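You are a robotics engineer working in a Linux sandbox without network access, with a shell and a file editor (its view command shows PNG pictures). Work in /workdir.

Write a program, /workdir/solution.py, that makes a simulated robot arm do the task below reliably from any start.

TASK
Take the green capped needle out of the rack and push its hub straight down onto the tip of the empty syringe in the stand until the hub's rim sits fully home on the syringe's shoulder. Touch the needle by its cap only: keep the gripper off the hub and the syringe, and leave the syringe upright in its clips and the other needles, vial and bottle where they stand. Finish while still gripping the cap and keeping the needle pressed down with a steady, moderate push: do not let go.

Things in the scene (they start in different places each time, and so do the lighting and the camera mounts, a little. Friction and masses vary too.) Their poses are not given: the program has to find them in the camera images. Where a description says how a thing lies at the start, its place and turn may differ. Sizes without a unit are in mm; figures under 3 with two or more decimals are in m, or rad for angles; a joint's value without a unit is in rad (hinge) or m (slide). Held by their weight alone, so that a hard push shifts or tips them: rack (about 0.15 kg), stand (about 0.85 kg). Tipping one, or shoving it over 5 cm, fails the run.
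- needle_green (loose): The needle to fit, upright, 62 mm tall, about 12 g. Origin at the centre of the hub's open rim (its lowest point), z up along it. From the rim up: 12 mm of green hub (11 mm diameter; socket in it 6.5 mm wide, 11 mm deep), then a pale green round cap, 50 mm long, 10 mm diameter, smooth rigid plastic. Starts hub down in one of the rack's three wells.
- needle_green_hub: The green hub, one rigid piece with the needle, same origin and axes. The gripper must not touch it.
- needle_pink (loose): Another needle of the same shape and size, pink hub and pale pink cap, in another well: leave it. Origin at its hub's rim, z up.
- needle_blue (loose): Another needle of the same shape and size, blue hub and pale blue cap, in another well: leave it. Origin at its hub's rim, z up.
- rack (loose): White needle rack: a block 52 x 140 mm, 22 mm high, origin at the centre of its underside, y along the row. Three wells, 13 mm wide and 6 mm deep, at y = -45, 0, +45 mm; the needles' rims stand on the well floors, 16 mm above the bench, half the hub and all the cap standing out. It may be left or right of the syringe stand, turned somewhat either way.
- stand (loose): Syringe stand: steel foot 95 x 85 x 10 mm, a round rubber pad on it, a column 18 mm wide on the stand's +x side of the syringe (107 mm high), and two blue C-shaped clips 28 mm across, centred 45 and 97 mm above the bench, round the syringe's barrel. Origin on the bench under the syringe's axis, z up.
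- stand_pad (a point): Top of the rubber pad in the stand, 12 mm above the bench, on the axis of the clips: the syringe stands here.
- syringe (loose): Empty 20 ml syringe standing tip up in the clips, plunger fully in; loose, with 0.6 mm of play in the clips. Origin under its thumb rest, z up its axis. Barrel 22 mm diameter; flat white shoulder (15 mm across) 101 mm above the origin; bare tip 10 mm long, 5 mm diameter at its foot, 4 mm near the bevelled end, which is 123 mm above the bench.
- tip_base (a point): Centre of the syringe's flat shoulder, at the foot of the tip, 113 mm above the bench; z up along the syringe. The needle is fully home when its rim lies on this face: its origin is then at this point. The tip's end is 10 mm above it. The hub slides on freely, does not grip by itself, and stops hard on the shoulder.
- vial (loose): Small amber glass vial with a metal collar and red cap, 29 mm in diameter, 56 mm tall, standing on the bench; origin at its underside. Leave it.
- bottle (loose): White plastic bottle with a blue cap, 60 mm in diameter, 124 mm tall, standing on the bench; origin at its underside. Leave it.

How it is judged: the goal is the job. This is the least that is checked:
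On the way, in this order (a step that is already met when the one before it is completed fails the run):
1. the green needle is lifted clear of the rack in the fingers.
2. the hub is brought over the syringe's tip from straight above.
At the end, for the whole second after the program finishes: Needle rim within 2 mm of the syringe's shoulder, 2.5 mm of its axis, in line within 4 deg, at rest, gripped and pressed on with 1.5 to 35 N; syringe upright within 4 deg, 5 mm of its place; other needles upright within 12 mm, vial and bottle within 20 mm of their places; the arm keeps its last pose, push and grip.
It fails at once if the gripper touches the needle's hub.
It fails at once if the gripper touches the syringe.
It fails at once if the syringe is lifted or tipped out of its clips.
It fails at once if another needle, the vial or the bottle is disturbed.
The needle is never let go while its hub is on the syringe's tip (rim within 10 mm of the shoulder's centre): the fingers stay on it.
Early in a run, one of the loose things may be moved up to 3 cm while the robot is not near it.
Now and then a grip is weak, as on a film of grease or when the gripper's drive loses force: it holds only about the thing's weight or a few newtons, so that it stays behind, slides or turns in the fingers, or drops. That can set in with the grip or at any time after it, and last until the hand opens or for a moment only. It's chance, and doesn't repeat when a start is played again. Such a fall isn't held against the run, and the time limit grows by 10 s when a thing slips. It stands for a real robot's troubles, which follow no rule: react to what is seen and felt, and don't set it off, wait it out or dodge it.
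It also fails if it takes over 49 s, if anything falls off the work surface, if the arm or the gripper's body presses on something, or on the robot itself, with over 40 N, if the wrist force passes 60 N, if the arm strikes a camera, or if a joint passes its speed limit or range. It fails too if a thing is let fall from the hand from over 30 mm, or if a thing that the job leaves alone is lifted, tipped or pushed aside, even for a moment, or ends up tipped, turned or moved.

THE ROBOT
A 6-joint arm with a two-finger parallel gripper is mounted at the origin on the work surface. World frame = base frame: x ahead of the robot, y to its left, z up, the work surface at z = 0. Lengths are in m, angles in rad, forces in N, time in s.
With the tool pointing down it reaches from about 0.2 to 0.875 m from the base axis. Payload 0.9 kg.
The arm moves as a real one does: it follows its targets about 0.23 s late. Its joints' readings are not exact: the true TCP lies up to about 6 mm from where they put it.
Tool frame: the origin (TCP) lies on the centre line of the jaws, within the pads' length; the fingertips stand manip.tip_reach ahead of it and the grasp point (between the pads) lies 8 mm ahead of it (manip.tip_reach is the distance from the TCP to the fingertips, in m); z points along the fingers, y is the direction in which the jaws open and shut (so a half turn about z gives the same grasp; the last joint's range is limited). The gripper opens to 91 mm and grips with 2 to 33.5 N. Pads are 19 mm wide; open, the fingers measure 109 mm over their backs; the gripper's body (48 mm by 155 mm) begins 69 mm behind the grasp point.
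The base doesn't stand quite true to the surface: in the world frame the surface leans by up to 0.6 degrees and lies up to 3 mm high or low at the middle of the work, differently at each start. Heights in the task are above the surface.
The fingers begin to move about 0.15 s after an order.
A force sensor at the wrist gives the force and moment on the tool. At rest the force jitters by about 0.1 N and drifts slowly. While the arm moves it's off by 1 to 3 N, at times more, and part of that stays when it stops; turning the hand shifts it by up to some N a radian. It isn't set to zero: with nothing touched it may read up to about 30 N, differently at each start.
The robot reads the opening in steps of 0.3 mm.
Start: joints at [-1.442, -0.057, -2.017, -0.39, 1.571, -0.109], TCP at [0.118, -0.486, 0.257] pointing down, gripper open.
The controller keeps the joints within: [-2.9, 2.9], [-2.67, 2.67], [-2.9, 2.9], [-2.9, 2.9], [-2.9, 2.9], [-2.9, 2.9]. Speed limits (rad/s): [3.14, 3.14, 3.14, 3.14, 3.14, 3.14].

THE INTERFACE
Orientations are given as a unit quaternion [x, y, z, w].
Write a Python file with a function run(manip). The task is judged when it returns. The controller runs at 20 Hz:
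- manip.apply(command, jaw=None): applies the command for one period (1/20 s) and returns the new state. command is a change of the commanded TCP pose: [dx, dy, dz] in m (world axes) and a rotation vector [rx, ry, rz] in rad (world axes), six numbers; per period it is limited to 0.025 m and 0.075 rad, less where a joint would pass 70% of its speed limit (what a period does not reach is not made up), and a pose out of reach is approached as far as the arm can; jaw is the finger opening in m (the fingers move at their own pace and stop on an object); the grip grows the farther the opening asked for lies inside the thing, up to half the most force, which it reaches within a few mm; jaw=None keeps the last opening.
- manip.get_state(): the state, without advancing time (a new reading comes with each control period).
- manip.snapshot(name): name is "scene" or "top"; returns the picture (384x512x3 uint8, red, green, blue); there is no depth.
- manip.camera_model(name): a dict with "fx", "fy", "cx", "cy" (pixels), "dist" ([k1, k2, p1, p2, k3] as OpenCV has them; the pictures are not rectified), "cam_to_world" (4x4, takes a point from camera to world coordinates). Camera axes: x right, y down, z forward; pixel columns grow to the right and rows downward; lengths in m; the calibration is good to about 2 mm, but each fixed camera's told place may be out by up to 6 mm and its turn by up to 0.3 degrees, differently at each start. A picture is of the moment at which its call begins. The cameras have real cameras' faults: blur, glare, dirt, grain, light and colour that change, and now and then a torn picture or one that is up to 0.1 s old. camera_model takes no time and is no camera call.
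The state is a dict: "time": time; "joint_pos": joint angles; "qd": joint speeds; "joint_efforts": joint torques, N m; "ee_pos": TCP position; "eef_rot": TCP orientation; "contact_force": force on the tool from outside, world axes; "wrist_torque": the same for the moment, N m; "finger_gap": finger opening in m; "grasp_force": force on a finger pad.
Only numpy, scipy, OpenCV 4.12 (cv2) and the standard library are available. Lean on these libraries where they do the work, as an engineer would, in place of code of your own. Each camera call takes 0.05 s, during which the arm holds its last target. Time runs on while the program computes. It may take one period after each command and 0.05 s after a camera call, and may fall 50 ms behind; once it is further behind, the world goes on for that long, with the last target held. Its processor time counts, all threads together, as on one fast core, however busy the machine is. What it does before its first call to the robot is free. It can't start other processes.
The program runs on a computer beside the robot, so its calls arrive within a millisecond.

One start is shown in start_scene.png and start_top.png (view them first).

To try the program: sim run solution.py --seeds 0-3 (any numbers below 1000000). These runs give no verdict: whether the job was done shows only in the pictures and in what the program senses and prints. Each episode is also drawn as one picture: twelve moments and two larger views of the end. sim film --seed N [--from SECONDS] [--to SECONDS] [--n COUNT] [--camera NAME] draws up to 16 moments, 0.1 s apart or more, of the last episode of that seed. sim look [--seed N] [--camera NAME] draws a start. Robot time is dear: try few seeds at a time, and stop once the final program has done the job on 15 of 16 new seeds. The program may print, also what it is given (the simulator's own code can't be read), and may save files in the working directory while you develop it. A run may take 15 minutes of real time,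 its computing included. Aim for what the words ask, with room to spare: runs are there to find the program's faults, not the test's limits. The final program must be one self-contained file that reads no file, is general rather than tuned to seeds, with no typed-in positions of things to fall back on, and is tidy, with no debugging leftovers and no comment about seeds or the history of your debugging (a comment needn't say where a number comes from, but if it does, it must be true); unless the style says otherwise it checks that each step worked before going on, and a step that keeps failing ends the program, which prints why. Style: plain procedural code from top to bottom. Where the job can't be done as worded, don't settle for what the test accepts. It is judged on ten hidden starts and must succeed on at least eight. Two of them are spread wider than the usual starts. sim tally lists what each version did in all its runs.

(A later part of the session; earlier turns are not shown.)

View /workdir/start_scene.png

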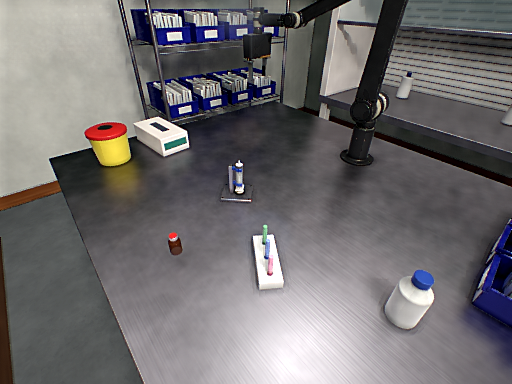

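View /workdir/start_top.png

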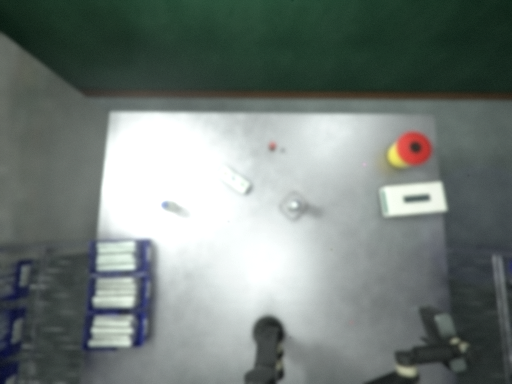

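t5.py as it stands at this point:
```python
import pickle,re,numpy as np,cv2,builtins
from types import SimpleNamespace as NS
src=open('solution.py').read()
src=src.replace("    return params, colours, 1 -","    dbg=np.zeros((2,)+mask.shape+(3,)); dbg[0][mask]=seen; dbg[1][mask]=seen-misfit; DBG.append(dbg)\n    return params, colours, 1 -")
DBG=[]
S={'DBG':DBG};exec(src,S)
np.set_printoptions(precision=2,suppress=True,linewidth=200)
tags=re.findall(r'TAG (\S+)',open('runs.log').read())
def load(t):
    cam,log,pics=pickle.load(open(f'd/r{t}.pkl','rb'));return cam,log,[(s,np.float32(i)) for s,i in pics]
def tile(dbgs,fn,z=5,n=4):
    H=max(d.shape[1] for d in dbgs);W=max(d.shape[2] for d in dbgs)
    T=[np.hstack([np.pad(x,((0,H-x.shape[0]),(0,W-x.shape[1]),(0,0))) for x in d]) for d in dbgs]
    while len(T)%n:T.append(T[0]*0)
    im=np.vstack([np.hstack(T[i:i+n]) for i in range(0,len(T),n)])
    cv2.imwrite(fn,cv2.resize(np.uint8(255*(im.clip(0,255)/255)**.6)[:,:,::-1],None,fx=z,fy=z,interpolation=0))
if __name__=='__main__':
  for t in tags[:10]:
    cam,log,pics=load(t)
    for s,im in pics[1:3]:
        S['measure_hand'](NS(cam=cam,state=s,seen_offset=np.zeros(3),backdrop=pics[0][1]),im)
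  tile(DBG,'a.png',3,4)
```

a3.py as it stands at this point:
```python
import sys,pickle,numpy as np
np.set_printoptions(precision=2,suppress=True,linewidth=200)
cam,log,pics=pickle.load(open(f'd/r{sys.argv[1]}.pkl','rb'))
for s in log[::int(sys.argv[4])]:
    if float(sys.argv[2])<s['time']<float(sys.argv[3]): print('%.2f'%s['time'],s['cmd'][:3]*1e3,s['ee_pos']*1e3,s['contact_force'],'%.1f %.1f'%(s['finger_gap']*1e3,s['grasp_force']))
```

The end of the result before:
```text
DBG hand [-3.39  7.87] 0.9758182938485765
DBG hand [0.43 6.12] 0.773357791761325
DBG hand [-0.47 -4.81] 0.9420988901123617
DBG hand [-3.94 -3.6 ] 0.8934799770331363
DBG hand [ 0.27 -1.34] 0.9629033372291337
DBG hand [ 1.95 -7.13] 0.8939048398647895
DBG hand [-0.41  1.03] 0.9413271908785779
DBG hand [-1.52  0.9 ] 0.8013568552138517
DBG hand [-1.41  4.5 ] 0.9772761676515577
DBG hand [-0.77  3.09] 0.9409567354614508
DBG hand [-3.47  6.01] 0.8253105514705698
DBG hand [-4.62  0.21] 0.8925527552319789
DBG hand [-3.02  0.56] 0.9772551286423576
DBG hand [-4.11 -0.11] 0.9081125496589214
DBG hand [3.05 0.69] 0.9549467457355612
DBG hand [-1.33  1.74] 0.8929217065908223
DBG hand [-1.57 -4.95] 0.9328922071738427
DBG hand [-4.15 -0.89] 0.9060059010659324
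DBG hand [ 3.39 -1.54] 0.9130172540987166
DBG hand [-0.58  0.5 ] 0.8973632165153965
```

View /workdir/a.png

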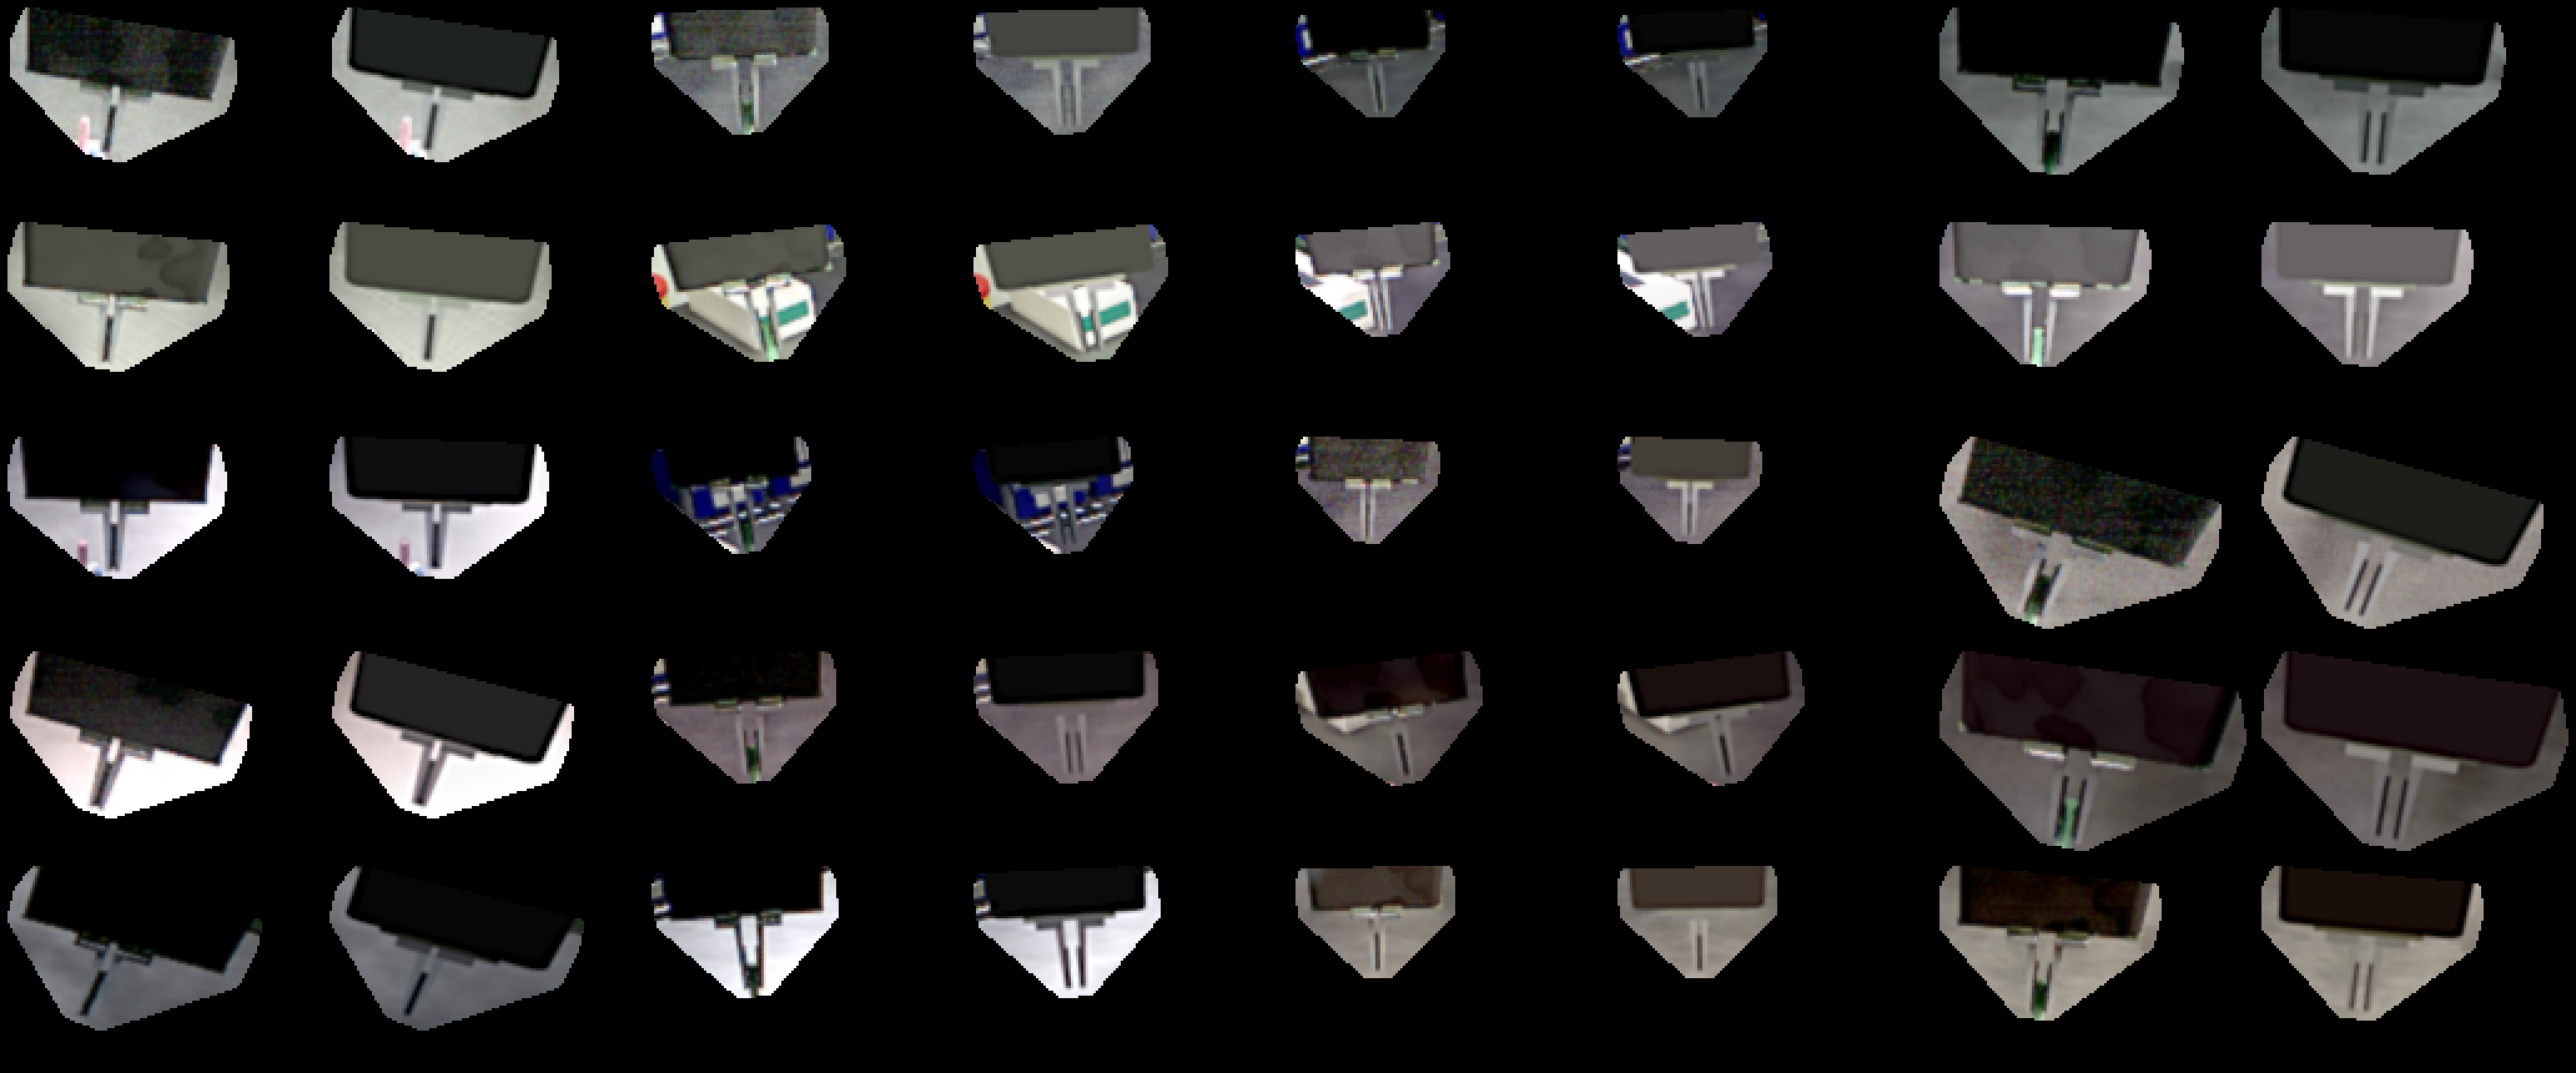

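```bash
cd /workdir; cat > t6.py <<'E'
from t5 import *
o=[]
for t,k in ((tags[7],2),(tags[3],2),(tags[1],2),(tags[2],1),(tags[6],1),(tags[5],1)):
    cam,log,pics=load(t);s,im=pics[k]
    u,v=S['project'](cam,s['ee_pos']).round().astype(int)
    c=im[v-42:v+16,u-42:u+52,::-1]
    o.append(cv2.resize(np.uint8(255*(c/255)**.6),None,fx=9,fy=9,interpolation=0))
cv2.imwrite('a.png',np.vstack([np.hstack(o[i:i+2]) for i in range(0,6,2)]))
E
python3 t6.py
```

View /workdir/a.png

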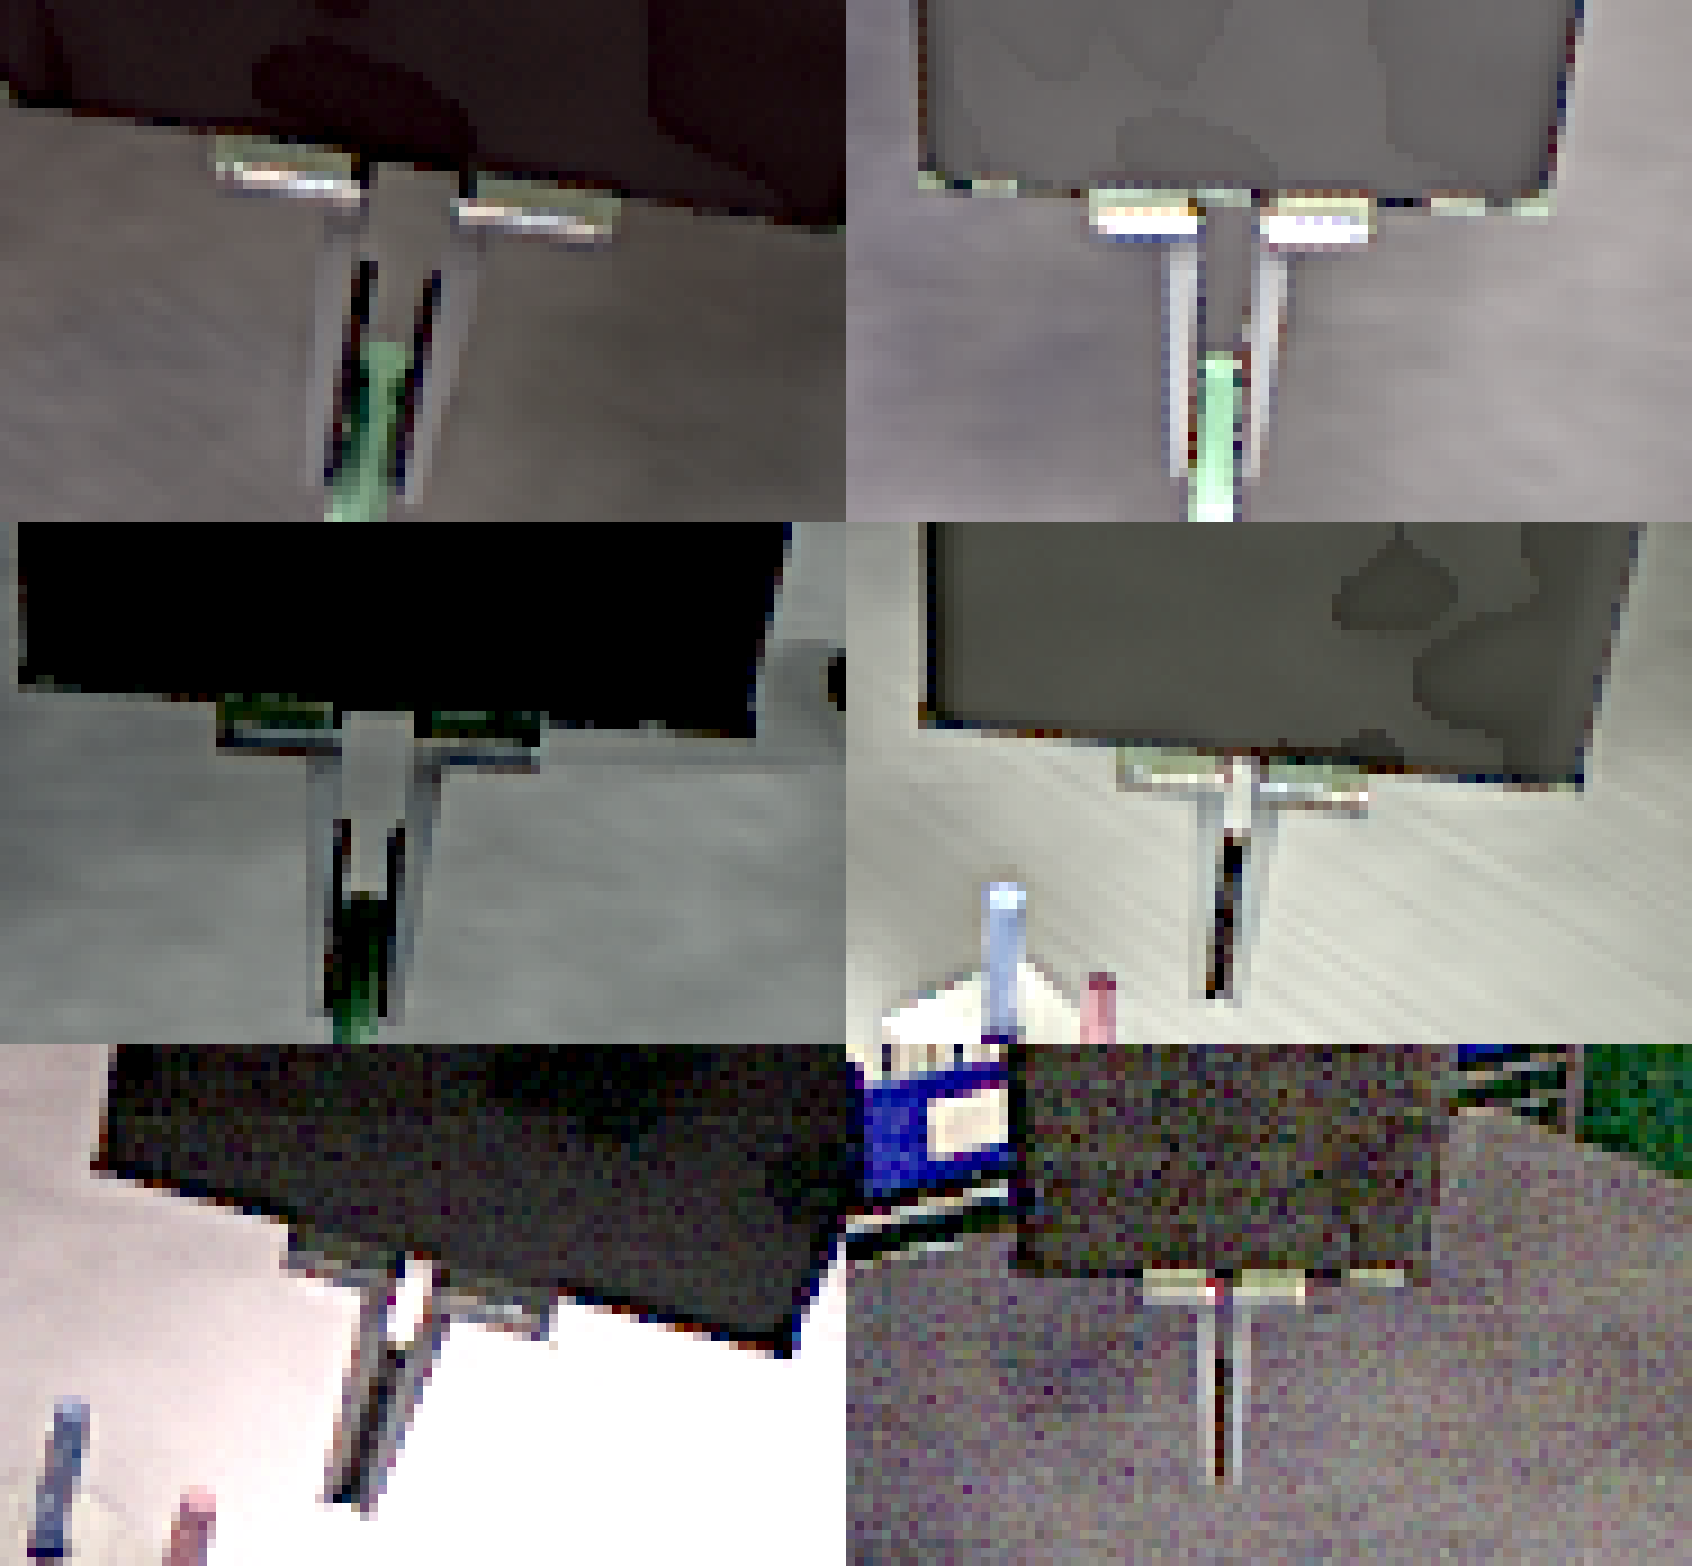

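```bash
cd /workdir; cat > t7.py <<'E'
from t5 import *
from multiprocessing import Pool
from scipy.spatial.transform import Rotation
box,RING,MM,fit,placed,view_axes,sight=[S[k] for k in 'box RING MM fit placed view_axes sight'.split()]
G=dict(dz=0,body_z=-66,cr=12,bx=24,by=76,padt=2.5,padz=-19,ft=6,fr=10.5,py=29,pz=-49,px=15,cz=-54,cx=15,lz=-64,lx=22,ly=75)
def hand(gap,G):
    half=gap/MM/2;parts=[];dz=G['dz']
    if gap>.005: parts+=[("held",box([-5,5],[-half,half],[-4,40]))]
    for s in (1,-1):
        inner=s*(half+G['padt'])
        parts += [("finger", np.vstack([box([-9.5, 9.5], [inner, s * (half + G['ft'])], [19]), box([-9.5, 9.5], [inner, s * (half + G['fr'])], [-55])])),
                  ("pad", box([-9.5, 9.5], [s * half, inner], [19, G['padz']+dz])),
                  ("mount", box([-G['px'],G['px']], [inner, s * (half + G['py'])], [G['pz']+dz, -60+dz])),
                  ("carriage", box([-G['cx'],G['cx']], [inner, s * (half + G['py'])], [G['cz']+dz, -70+dz]))]
    parts.append(("lip",box([-G['lx'],G['lx']],[-G['ly'],G['ly']],[G['lz']+dz,-72+dz])))
    r=G['cr'];corners = box([-G['bx']+r,G['bx']-r],[-G['by']+r,G['by']-r],[G['body_z']+dz,-140])
    return parts + [("body", (corners[:, None] + RING * r).reshape(-1, 3))]
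data=[]
for t in tags[:10]:
    cam,log,pics=load(t)
    for s,im in pics[1:3]: data.append((cam,s,im,pics[0][1]))
def fh(a):
    i,G,p0,blurs,rounds=a
    cam,s,im,back=data[i]
    tcp,axes=s['ee_pos'],Rotation.from_quat(s['eef_rot']).as_matrix()
    right=view_axes(cam,tcp)[:,0];across=np.c_[right,np.cross(right,sight(cam,tcp))]
    parts=hand(s['finger_gap'],G)
    region = np.vstack([box([-24, 24], [-82, 82], [-61, -80]), box([-10, 10], [-14, 14], [22])]) * MM @ axes.T
    c=p0 if len(blurs)==1 else None
    DBG.clear()
    p,_,sh=fit(cam,im,lambda p:placed(parts,tcp+across@p,axes),lambda p:tcp+across@(p if c is None else REF[i])+region,p0,[.7*MM]*2,blurs,back,rounds)
    return p,sh,DBG[-1]
if __name__=='__main__':
    P=[fh((i,G,np.zeros(2),(2.5,1.2,.5),4))[0] for i in range(20)];REF=list(P)
    with Pool(4) as pool:
        def cost(G,r=1):
            R=pool.map(fh,[(i,G,P[i],(0.3,),r) for i in range(20)]);return np.sum([np.log(1-x[1]) for x in R]),[x[0] for x in R]
        for rep in range(4):
            c,P=cost(G,3)
            for k in G:
                st=(.3 if k in('padt','ft','fr') else 1.)*(1 if rep<2 else .5);r=3 if k=='dz' else 0
                c=cost(G,r)[0]
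                for sg in(1,-1):
                    moved=False
                    for _ in range(5):
                        G[k]+=sg*st;c2,P2=cost(G,r)
                        if c2<c-1e-4:c,P,moved=c2,P2,True
                        else:G[k]-=sg*st;break
                    if moved:break
            print(round(c,2),{k:round(v,1) for k,v in G.items()},flush=True)
    R=[fh((i,G,np.zeros(2),(2.5,1.2,.3),4)) for i in range(20)]
    for i in range(0,20,2):print(P[i]*1e3,R[i][0]*1e3,round(R[i][1],2),'|',P[i+1]*1e3,R[i+1][0]*1e3,round(R[i+1][1],2))
    tile([r[2] for r in R],'a.png',3,3)
E
time OMP_NUM_THREADS=1 OPENBLAS_NUM_THREADS=1 python3 t7.py
```

```text
-50.64 {'dz': 0.0, 'body_z': -67.0, 'cr': 17.0, 'bx': 24.0, 'by': 76.0, 'padt': 2.5, 'padz': -19.0, 'ft': 6.0, 'fr': 10.5, 'py': 29.0, 'pz': -49.0, 'px': 16.0, 'cz': -56.0, 'cx': 16.0, 'lz': -64.0, 'lx': 22.0, 'ly': 74.0}
-50.73 {'dz': 0.0, 'body_z': -67.0, 'cr': 17.0, 'bx': 24.0, 'by': 76.0, 'padt': 2.5, 'padz': -19.0, 'ft': 6.0, 'fr': 10.5, 'py': 28.0, 'pz': -49.0, 'px': 16.0, 'cz': -56.0, 'cx': 16.0, 'lz': -64.0, 'lx': 22.0, 'ly': 74.0}
-51.08 {'dz': 0.0, 'body_z': -67.5, 'cr': 17.0, 'bx': 24.0, 'by': 76.0, 'padt': 2.6, 'padz': -19.0, 'ft': 6.0, 'fr': 10.3, 'py': 28.5, 'pz': -49.5, 'px': 16.5, 'cz': -56.5, 'cx': 16.5, 'lz': -64.0, 'lx': 21.5, 'ly': 74.0}
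-51.24 {'dz': 0.0, 'body_z': -67.5, 'cr': 17.5, 'bx': 24.0, 'by': 76.0, 'padt': 2.6, 'padz': -19.0, 'ft': 6.0, 'fr': 10.3, 'py': 28.5, 'pz': -50.0, 'px': 17.0, 'cz': -56.5, 'cx': 16.5, 'lz': -64.0, 'lx': 21.0, 'ly': 74.0}
[-3.22  6.75] [-3.28  6.61] 0.97 | [0.53 5.91] [0.53 5.77] 0.69
[-0.63 -5.11] [-0.6  -5.34] 0.9 | [-3.9  -3.56] [-3.9  -3.74] 0.95
[ 0.33 -2.2 ] [ 0.23 -1.9 ] 0.95 | [ 2.08 -5.76] [ 2.06 -6.19] 0.89
[-0.34  1.4 ] [-0.34  0.39] 0.93 | [-1.44  0.98] [-1.44  0.72] 0.85
[-1.46  4.12] [-1.44  3.94] 0.98 | [0.33 3.67] [0.22 3.24] 0.92
[-3.47  5.17] [-3.46  5.01] 0.74 | [-4.58 -0.32] [-4.62 -0.4 ] 0.9
[-3.12  0.19] [-3.07 -0.11] 0.97 | [-3.89  0.65] [-4.01  0.44] 0.87
[3.02 0.71] [2.98 0.51] 0.92 | [-1.19  1.5 ] [-1.21  1.49] 0.83
[-1.81 -4.74] [-1.72 -4.92] 0.93 | [-4.07 -0.98] [-4.07 -1.32] 0.98
[ 3.38 -0.09] [ 3.38 -0.47] 0.85 | [0.73 0.41] [0.44 0.3 ] 0.92

real	0m36.813s
user	1m2.407s
sys	0m3.035s
```

```bash
cd /workdir; python3 a3.py 92677_490 5.5 9.7 2; sim film --seed 5 --from 8.2 --to 12.2 --n 4 --camera scene; cat > t8.py <<'E'
from t5 import *
o=[]
cam,log,pics=load(tags[5])
for k in (0,1):
  s,im=pics[k]
  c=S['measure_cap_top'](cam,im)
  u,v=S['project'](cam,c).round().astype(int)
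  o.append(cv2.resize(np.uint8(im[v-50:v+40,u-35:u+35,::-1]),None,fx=10,fy=10,interpolation=0))
  q=(S['project'](cam,c)-[u-35,v-50]+.5)*10;cv2.circle(o[-1],tuple(q.astype(int).tolist()),3,(0,0,255))
s=pics[1][0];ray=S['sight'](cam,s['ee_pos']);r=S['view_axes'](cam,s['ee_pos'])[:,0];up=np.cross(r,ray)
for off in (0*r,-.0035*r+.005*up):
  q=(S['project'](cam,s['ee_pos']+off-[0,0,.019]-.0095*S['view_axes'](cam,s['ee_pos'])[:,1])-[u-35,v-50]+.5)*10;cv2.circle(o[-1],tuple(q.astype(int).tolist()),3,(0,255,0))
cv2.imwrite('a.png',np.hstack(o))
E
python3 t8.py
```

View /workdir/a.png

```text
5.58 [0. 0. 0.] [ 430.01 -181.68  107.18] [  1.29 -13.3   -1.74] 0.3 0.0
5.67 [0. 0. 0.] [ 429.96 -181.78  107.03] [  1.02 -13.57  -1.91] 0.3 0.0
5.78 [0. 0. 0.] [ 429.86 -181.94  106.94] [  1.21 -13.2   -1.53] 0.3 0.0
5.88 [0. 0. 0.] [ 429.78 -182.05  106.89] [  0.95 -13.52  -1.5 ] 0.3 0.0
5.97 [0. 0. 0.] [ 429.77 -182.04  106.86] [  1.16 -13.34  -1.59] 0.3 0.0
6.08 [-0.29 -0.37 -0.25] [ 429.79 -181.99  106.84] [  1.19 -13.39  -1.49] 0.3 0.0
6.17 [-0.29 -0.37 -0.25] [ 429.8  -181.92  106.78] [  1.16 -13.45  -1.56] 0.3 0.0
6.28 [-0.29 -0.37 -0.25] [ 429.72 -181.8   106.51] [  0.89 -12.94  -1.74] 0.3 0.0
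6.38 [-0.29 -0.37 -0.25] [ 429.45 -182.    106.09] [  1.04 -12.96  -1.56] 0.3 0.0
6.47 [-0.29 -0.37 -0.25] [ 428.86 -182.79  105.63] [  1.09 -13.08  -1.75] 0.3 0.0
6.58 [-0.29 -0.37 -0.25] [ 428.16 -183.8   105.15] [  1.28 -13.24  -1.46] 0.3 0.0
6.67 [-0.29 -0.37 -0.25] [ 427.42 -184.87  104.65] [  1.48 -13.2   -1.21] 0.3 0.0
6.78 [-0.29 -0.37 -0.25] [ 426.71 -185.86  104.15] [  0.57 -13.3   -1.64] 0.3 0.0
6.88 [-0.29 -0.37 -0.25] [ 426.1  -186.66  103.66] [  1.17 -12.62  -1.73] 0.3 0.0
6.97 [-0.29 -0.37 -0.25] [ 425.58 -187.32  103.16] [  1.04 -12.77  -1.78] 0.3 0.0
7.08 [-0.29 -0.37 -0.25] [ 425.04 -187.99  102.66] [  0.6  -13.06  -1.66] 0.3 0.0
7.17 [-0.29 -0.37 -0.25] [ 424.49 -188.68  102.16] [  0.43 -12.91  -1.36] 0.3 0.0
7.28 [-0.29 -0.37 -0.25] [ 423.94 -189.38  101.66] [  0.92 -13.55  -1.11] 0.3 0.0
7.38 [-0.29 -0.37 -0.25] [ 423.38 -190.09  101.16] [  1.18 -13.15  -1.54] 0.3 0.0
7.47 [-0.29 -0.37 -0.25] [ 422.81 -190.81  100.66] [  1.19 -13.08  -1.58] 0.3 0.0
7.58 [-0.29 -0.37 -0.25] [ 422.24 -191.54  100.16] [  0.9  -12.99  -1.81] 0.3 0.0
7.67 [-0.29 -0.37 -0.25] [ 421.66 -192.27   99.66] [  0.82 -12.97  -1.74] 0.3 0.0
7.78 [-0.29 -0.37 -0.25] [ 421.08 -193.01   99.16] [  0.97 -12.89  -1.3 ] 0.3 0.0
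7.88 [-0.29 -0.37 -0.25] [ 420.5  -193.75   98.66] [  0.97 -13.41  -1.64] 0.3 0.0
7.97 [-0.29 -0.37 -0.25] [ 419.92 -194.49   98.16] [  1.17 -12.68  -1.48] 0.3 0.0
8.07 [-0.29 -0.37 -0.25] [ 419.35 -195.22   97.66] [  1.24 -12.94  -1.38] 0.3 0.0
8.18 [-0.29 -0.37 -0.25] [ 418.78 -195.95   97.16] [  0.93 -12.99  -1.4 ] 0.3 0.0
8.28 [-0.29 -0.37 -0.25] [ 418.21 -196.68   96.66] [  1.01 -12.61  -1.65] 0.3 0.0
8.38 [-0.29 -0.37 -0.25] [ 417.8  -197.36   96.28] [  1.17 -13.19  -1.26] 0.3 0.3
8.47 [-0.29 -0.37 -0.25] [ 417.86 -197.68   96.13] [  1.32 -12.58   0.17] 0.3 0.7
8.57 [-0.23 -0.31  1.09] [ 417.51 -198.65   96.06] [  1.51 -12.57   0.85] 0.3 1.1
8.68 [-0.23 -0.31  1.09] [ 417.32 -198.13   95.96] [  1.63 -12.61   0.98] 0.3 1.3
8.78 [0. 0. 0.] [ 416.31 -197.27   96.48] [  1.72 -12.93  -1.16] 0.3 0.1
8.88 [0. 0. 0.] [ 416.06 -197.11   97.76] [  1.16 -13.01  -0.92] 3.6 0.0
8.97 [0. 0. 0.] [ 416.46 -197.45   99.17] [  0.9 -13.3  -1.5] 16.6 0.0
9.07 [0. 0. 0.] [ 416.8  -197.64  100.03] [  0.88 -13.09  -1.35] 30.1 0.0
9.18 [0. 0. 0.] [ 417.08 -197.64  100.5 ] [  1.   -12.73  -1.22] 33.4 0.0
9.28 [0. 0. 0.] [ 417.28 -197.59  100.76] [  1.08 -13.03  -1.29] 34.1 0.0
9.38 [0. 0. 0.] [ 417.39 -197.56  100.9 ] [  1.2  -12.81  -1.31] 34.1 0.0
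9.47 [ 0.   -0.01 -1.62] [ 417.46 -197.54  100.96] [  0.9  -13.05  -1.3 ] 34.1 0.0
9.57 [ 0.   -0.03 -3.07] [ 417.69 -197.66  101.01] [  0.8  -13.17  -1.19] 34.1 0.0
9.68 [ 0.01 -0.03 -3.69] [ 418.63 -198.29   99.46] [  1.48 -13.03  -0.5 ] 34.1 0.0
picture: /workdir/pics/part_0_5.png
DBG rack 0.52386856 [ 0.41 -0.21  1.42] 0.9264717712178479
DBG rack 0.518739 [ 0.41 -0.21  1.43] 0.9212009888467202
```

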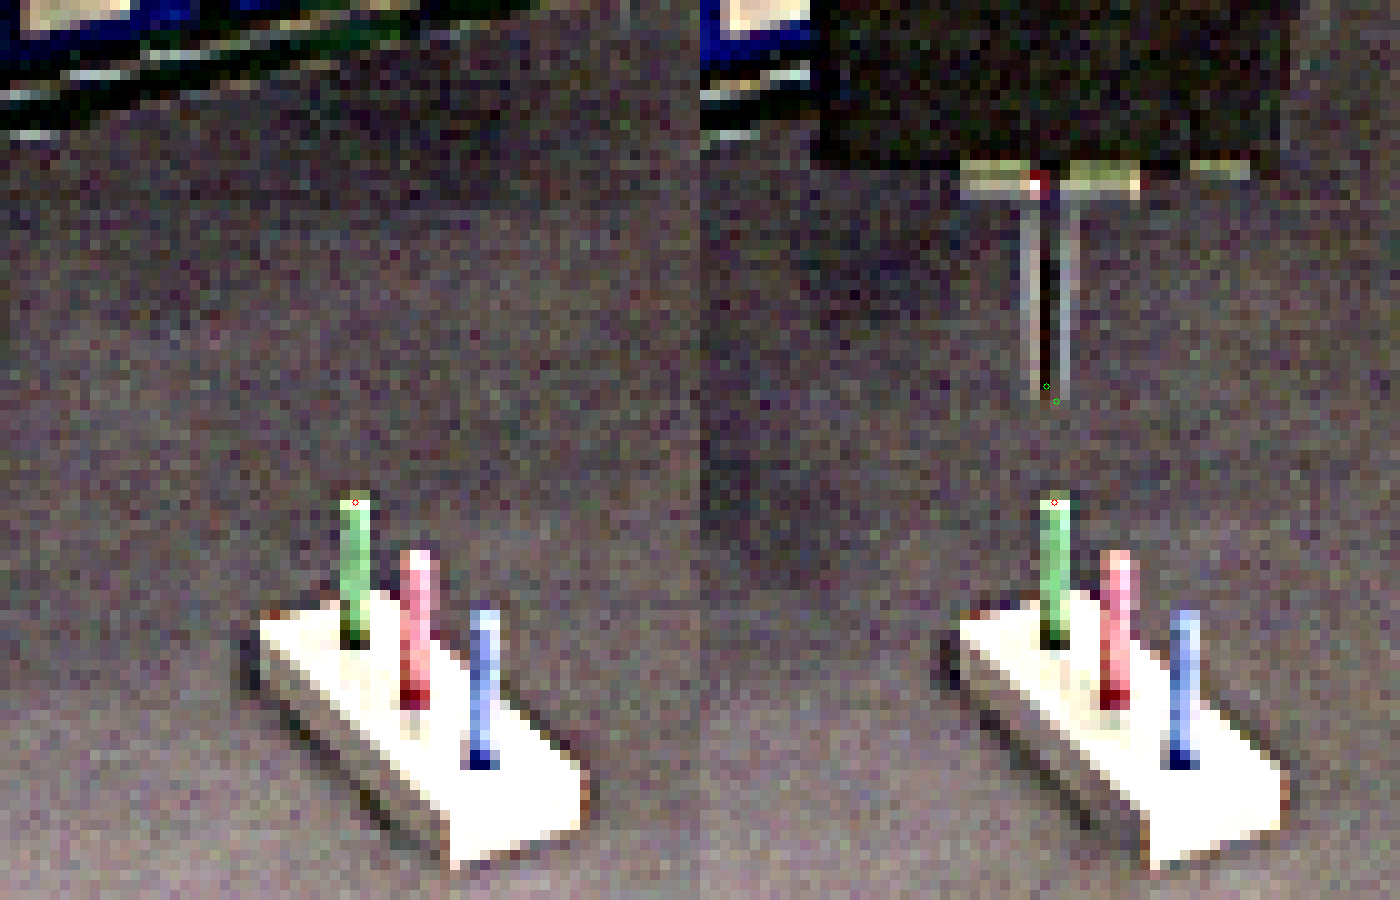

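```bash
cd /workdir; cat > t9.py <<'E'
import t7
from t7 import *
G={'dz': 0.0, 'body_z': -67.5, 'cr': 17.5, 'bx': 24.0, 'by': 76.0, 'padt': 2.6, 'padz': -19.0, 'ft': 6.0, 'fr': 10.3, 'py': 28.5, 'pz': -50.0, 'px': 17.0, 'cz': -56.5, 'cx': 16.5, 'lz': -64.0, 'lx': 21.0, 'ly': 74.0}
t7.REF=P=[fh((i,G,np.zeros(2),(2.5,1.2,.5),4))[0] for i in range(20)]
for i in range(20):
    cam,s,_,_=data[i]
    print(i,round(np.degrees(np.arcsin(-sight(cam,s['ee_pos']+[0,0,.065])[2]))),np.array([1-fh((i,G,P[i]+[0,d*MM],(.3,),0))[1] for d in range(-8,9)])*100)
tile([fh((i,G,P[i]+[0,d*MM],(.3,),0))[2] for i,d in((10,0),(10,-5),(5,0),(6,0),(1,0),(18,0))],'a.png',8,2)
E
python3 t9.py
```

View /workdir/a.png

```text
0 38 [23.71 20.75 17.53 14.61 11.69  8.63  5.56  3.67  3.2   3.89  5.84  8.27 11.15 13.64 16.04 18.08 19.99]
1 22 [42.93 39.96 37.26 34.7  32.9  31.8  31.09 30.47 30.   29.84 31.11 32.83 34.75 35.94 36.39 37.67 40.24]
2 19 [38.73 34.55 29.09 24.89 19.8  15.17 10.26  8.82 10.21 13.01 18.36 22.33 25.6  28.57 29.51 30.17 30.78]
3 26 [23.78 19.74 16.31 14.09 12.18  9.78  7.53  5.6   4.67  6.07  9.08 11.96 14.42 15.9  16.94 18.09 19.31]
4 35 [29.62 26.04 21.92 18.32 14.46 10.71  7.36  5.42  4.86  5.63  8.03 11.16 13.99 16.79 18.89 20.52 21.68]
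5 21 [28.51 24.78 21.41 18.8  16.48 13.94 11.87 10.42  9.81 10.3  12.38 15.35 18.45 21.23 23.46 25.1  26.96]
6 22 [26.29 22.21 18.4  14.38 11.19  9.23  8.12  7.42  6.77  6.98  9.11 12.23 16.11 19.62 22.4  24.92 27.07]
7 26 [48.52 40.1  31.29 26.55 26.81 25.46 22.76 18.36 14.9  16.67 23.37 30.01 34.41 38.16 42.46 46.5  49.44]
8 35 [24.67 21.6  18.31 14.9  12.18  8.96  6.06  3.46  2.18  2.05  3.59  6.81  9.84 13.68 16.33 19.49 21.62]
9 17 [16.91 13.95 12.1  10.51  9.6   8.83  8.1   7.7   7.53  8.    9.66 11.87 14.26 16.8  18.32 19.6  20.97]
10 21 [40.19 37.25 34.46 31.6  29.79 29.64 28.06 26.48 25.29 25.52 27.5  30.39 31.73 33.39 35.53 37.45 40.16]
11 30 [29.93 26.52 23.05 20.7  18.76 16.71 14.08 11.28  9.91 10.98 13.52 16.37 18.68 20.33 22.11 24.4  26.78]
12 35 [23.88 20.94 17.59 14.88 12.14  9.35  6.3   3.76  2.53  2.89  4.63  7.62 10.8  13.71 16.2  18.22 19.9 ]
13 22 [27.49 22.93 19.86 17.45 15.51 14.28 13.88 13.   12.42 12.56 13.73 16.03 18.49 20.72 22.29 22.76 24.07]
14 25 [47.83 40.48 33.32 26.78 19.94 13.4   9.19  7.58  7.21  8.54 11.41 15.65 20.63 24.37 27.7  30.41 33.35]
15 34 [52.59 45.57 35.67 25.23 18.68 20.32 22.02 18.39 15.94 16.7  20.56 25.69 29.51 31.51 33.4  35.01 36.04]
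16 25 [28.42 23.78 19.54 16.98 14.47 11.79  9.54  7.51  6.13  7.85 11.79 16.22 20.17 23.12 25.37 27.84 30.4 ]
17 19 [22.53 18.88 14.92 11.24  7.92  6.12  4.39  3.24  2.3   2.89  5.13  8.43 11.83 14.83 17.5  19.68 21.68]
18 23 [31.43 27.39 23.88 20.96 18.26 15.28 14.83 14.58 14.21 14.97 16.35 19.06 21.45 22.99 24.43 25.76 27.55]
19 24 [26.97 23.11 19.46 16.55 13.57 10.95  9.09  7.75  7.39  8.73 11.04 13.55 15.38 16.51 17.05 17.82 18.93]
```

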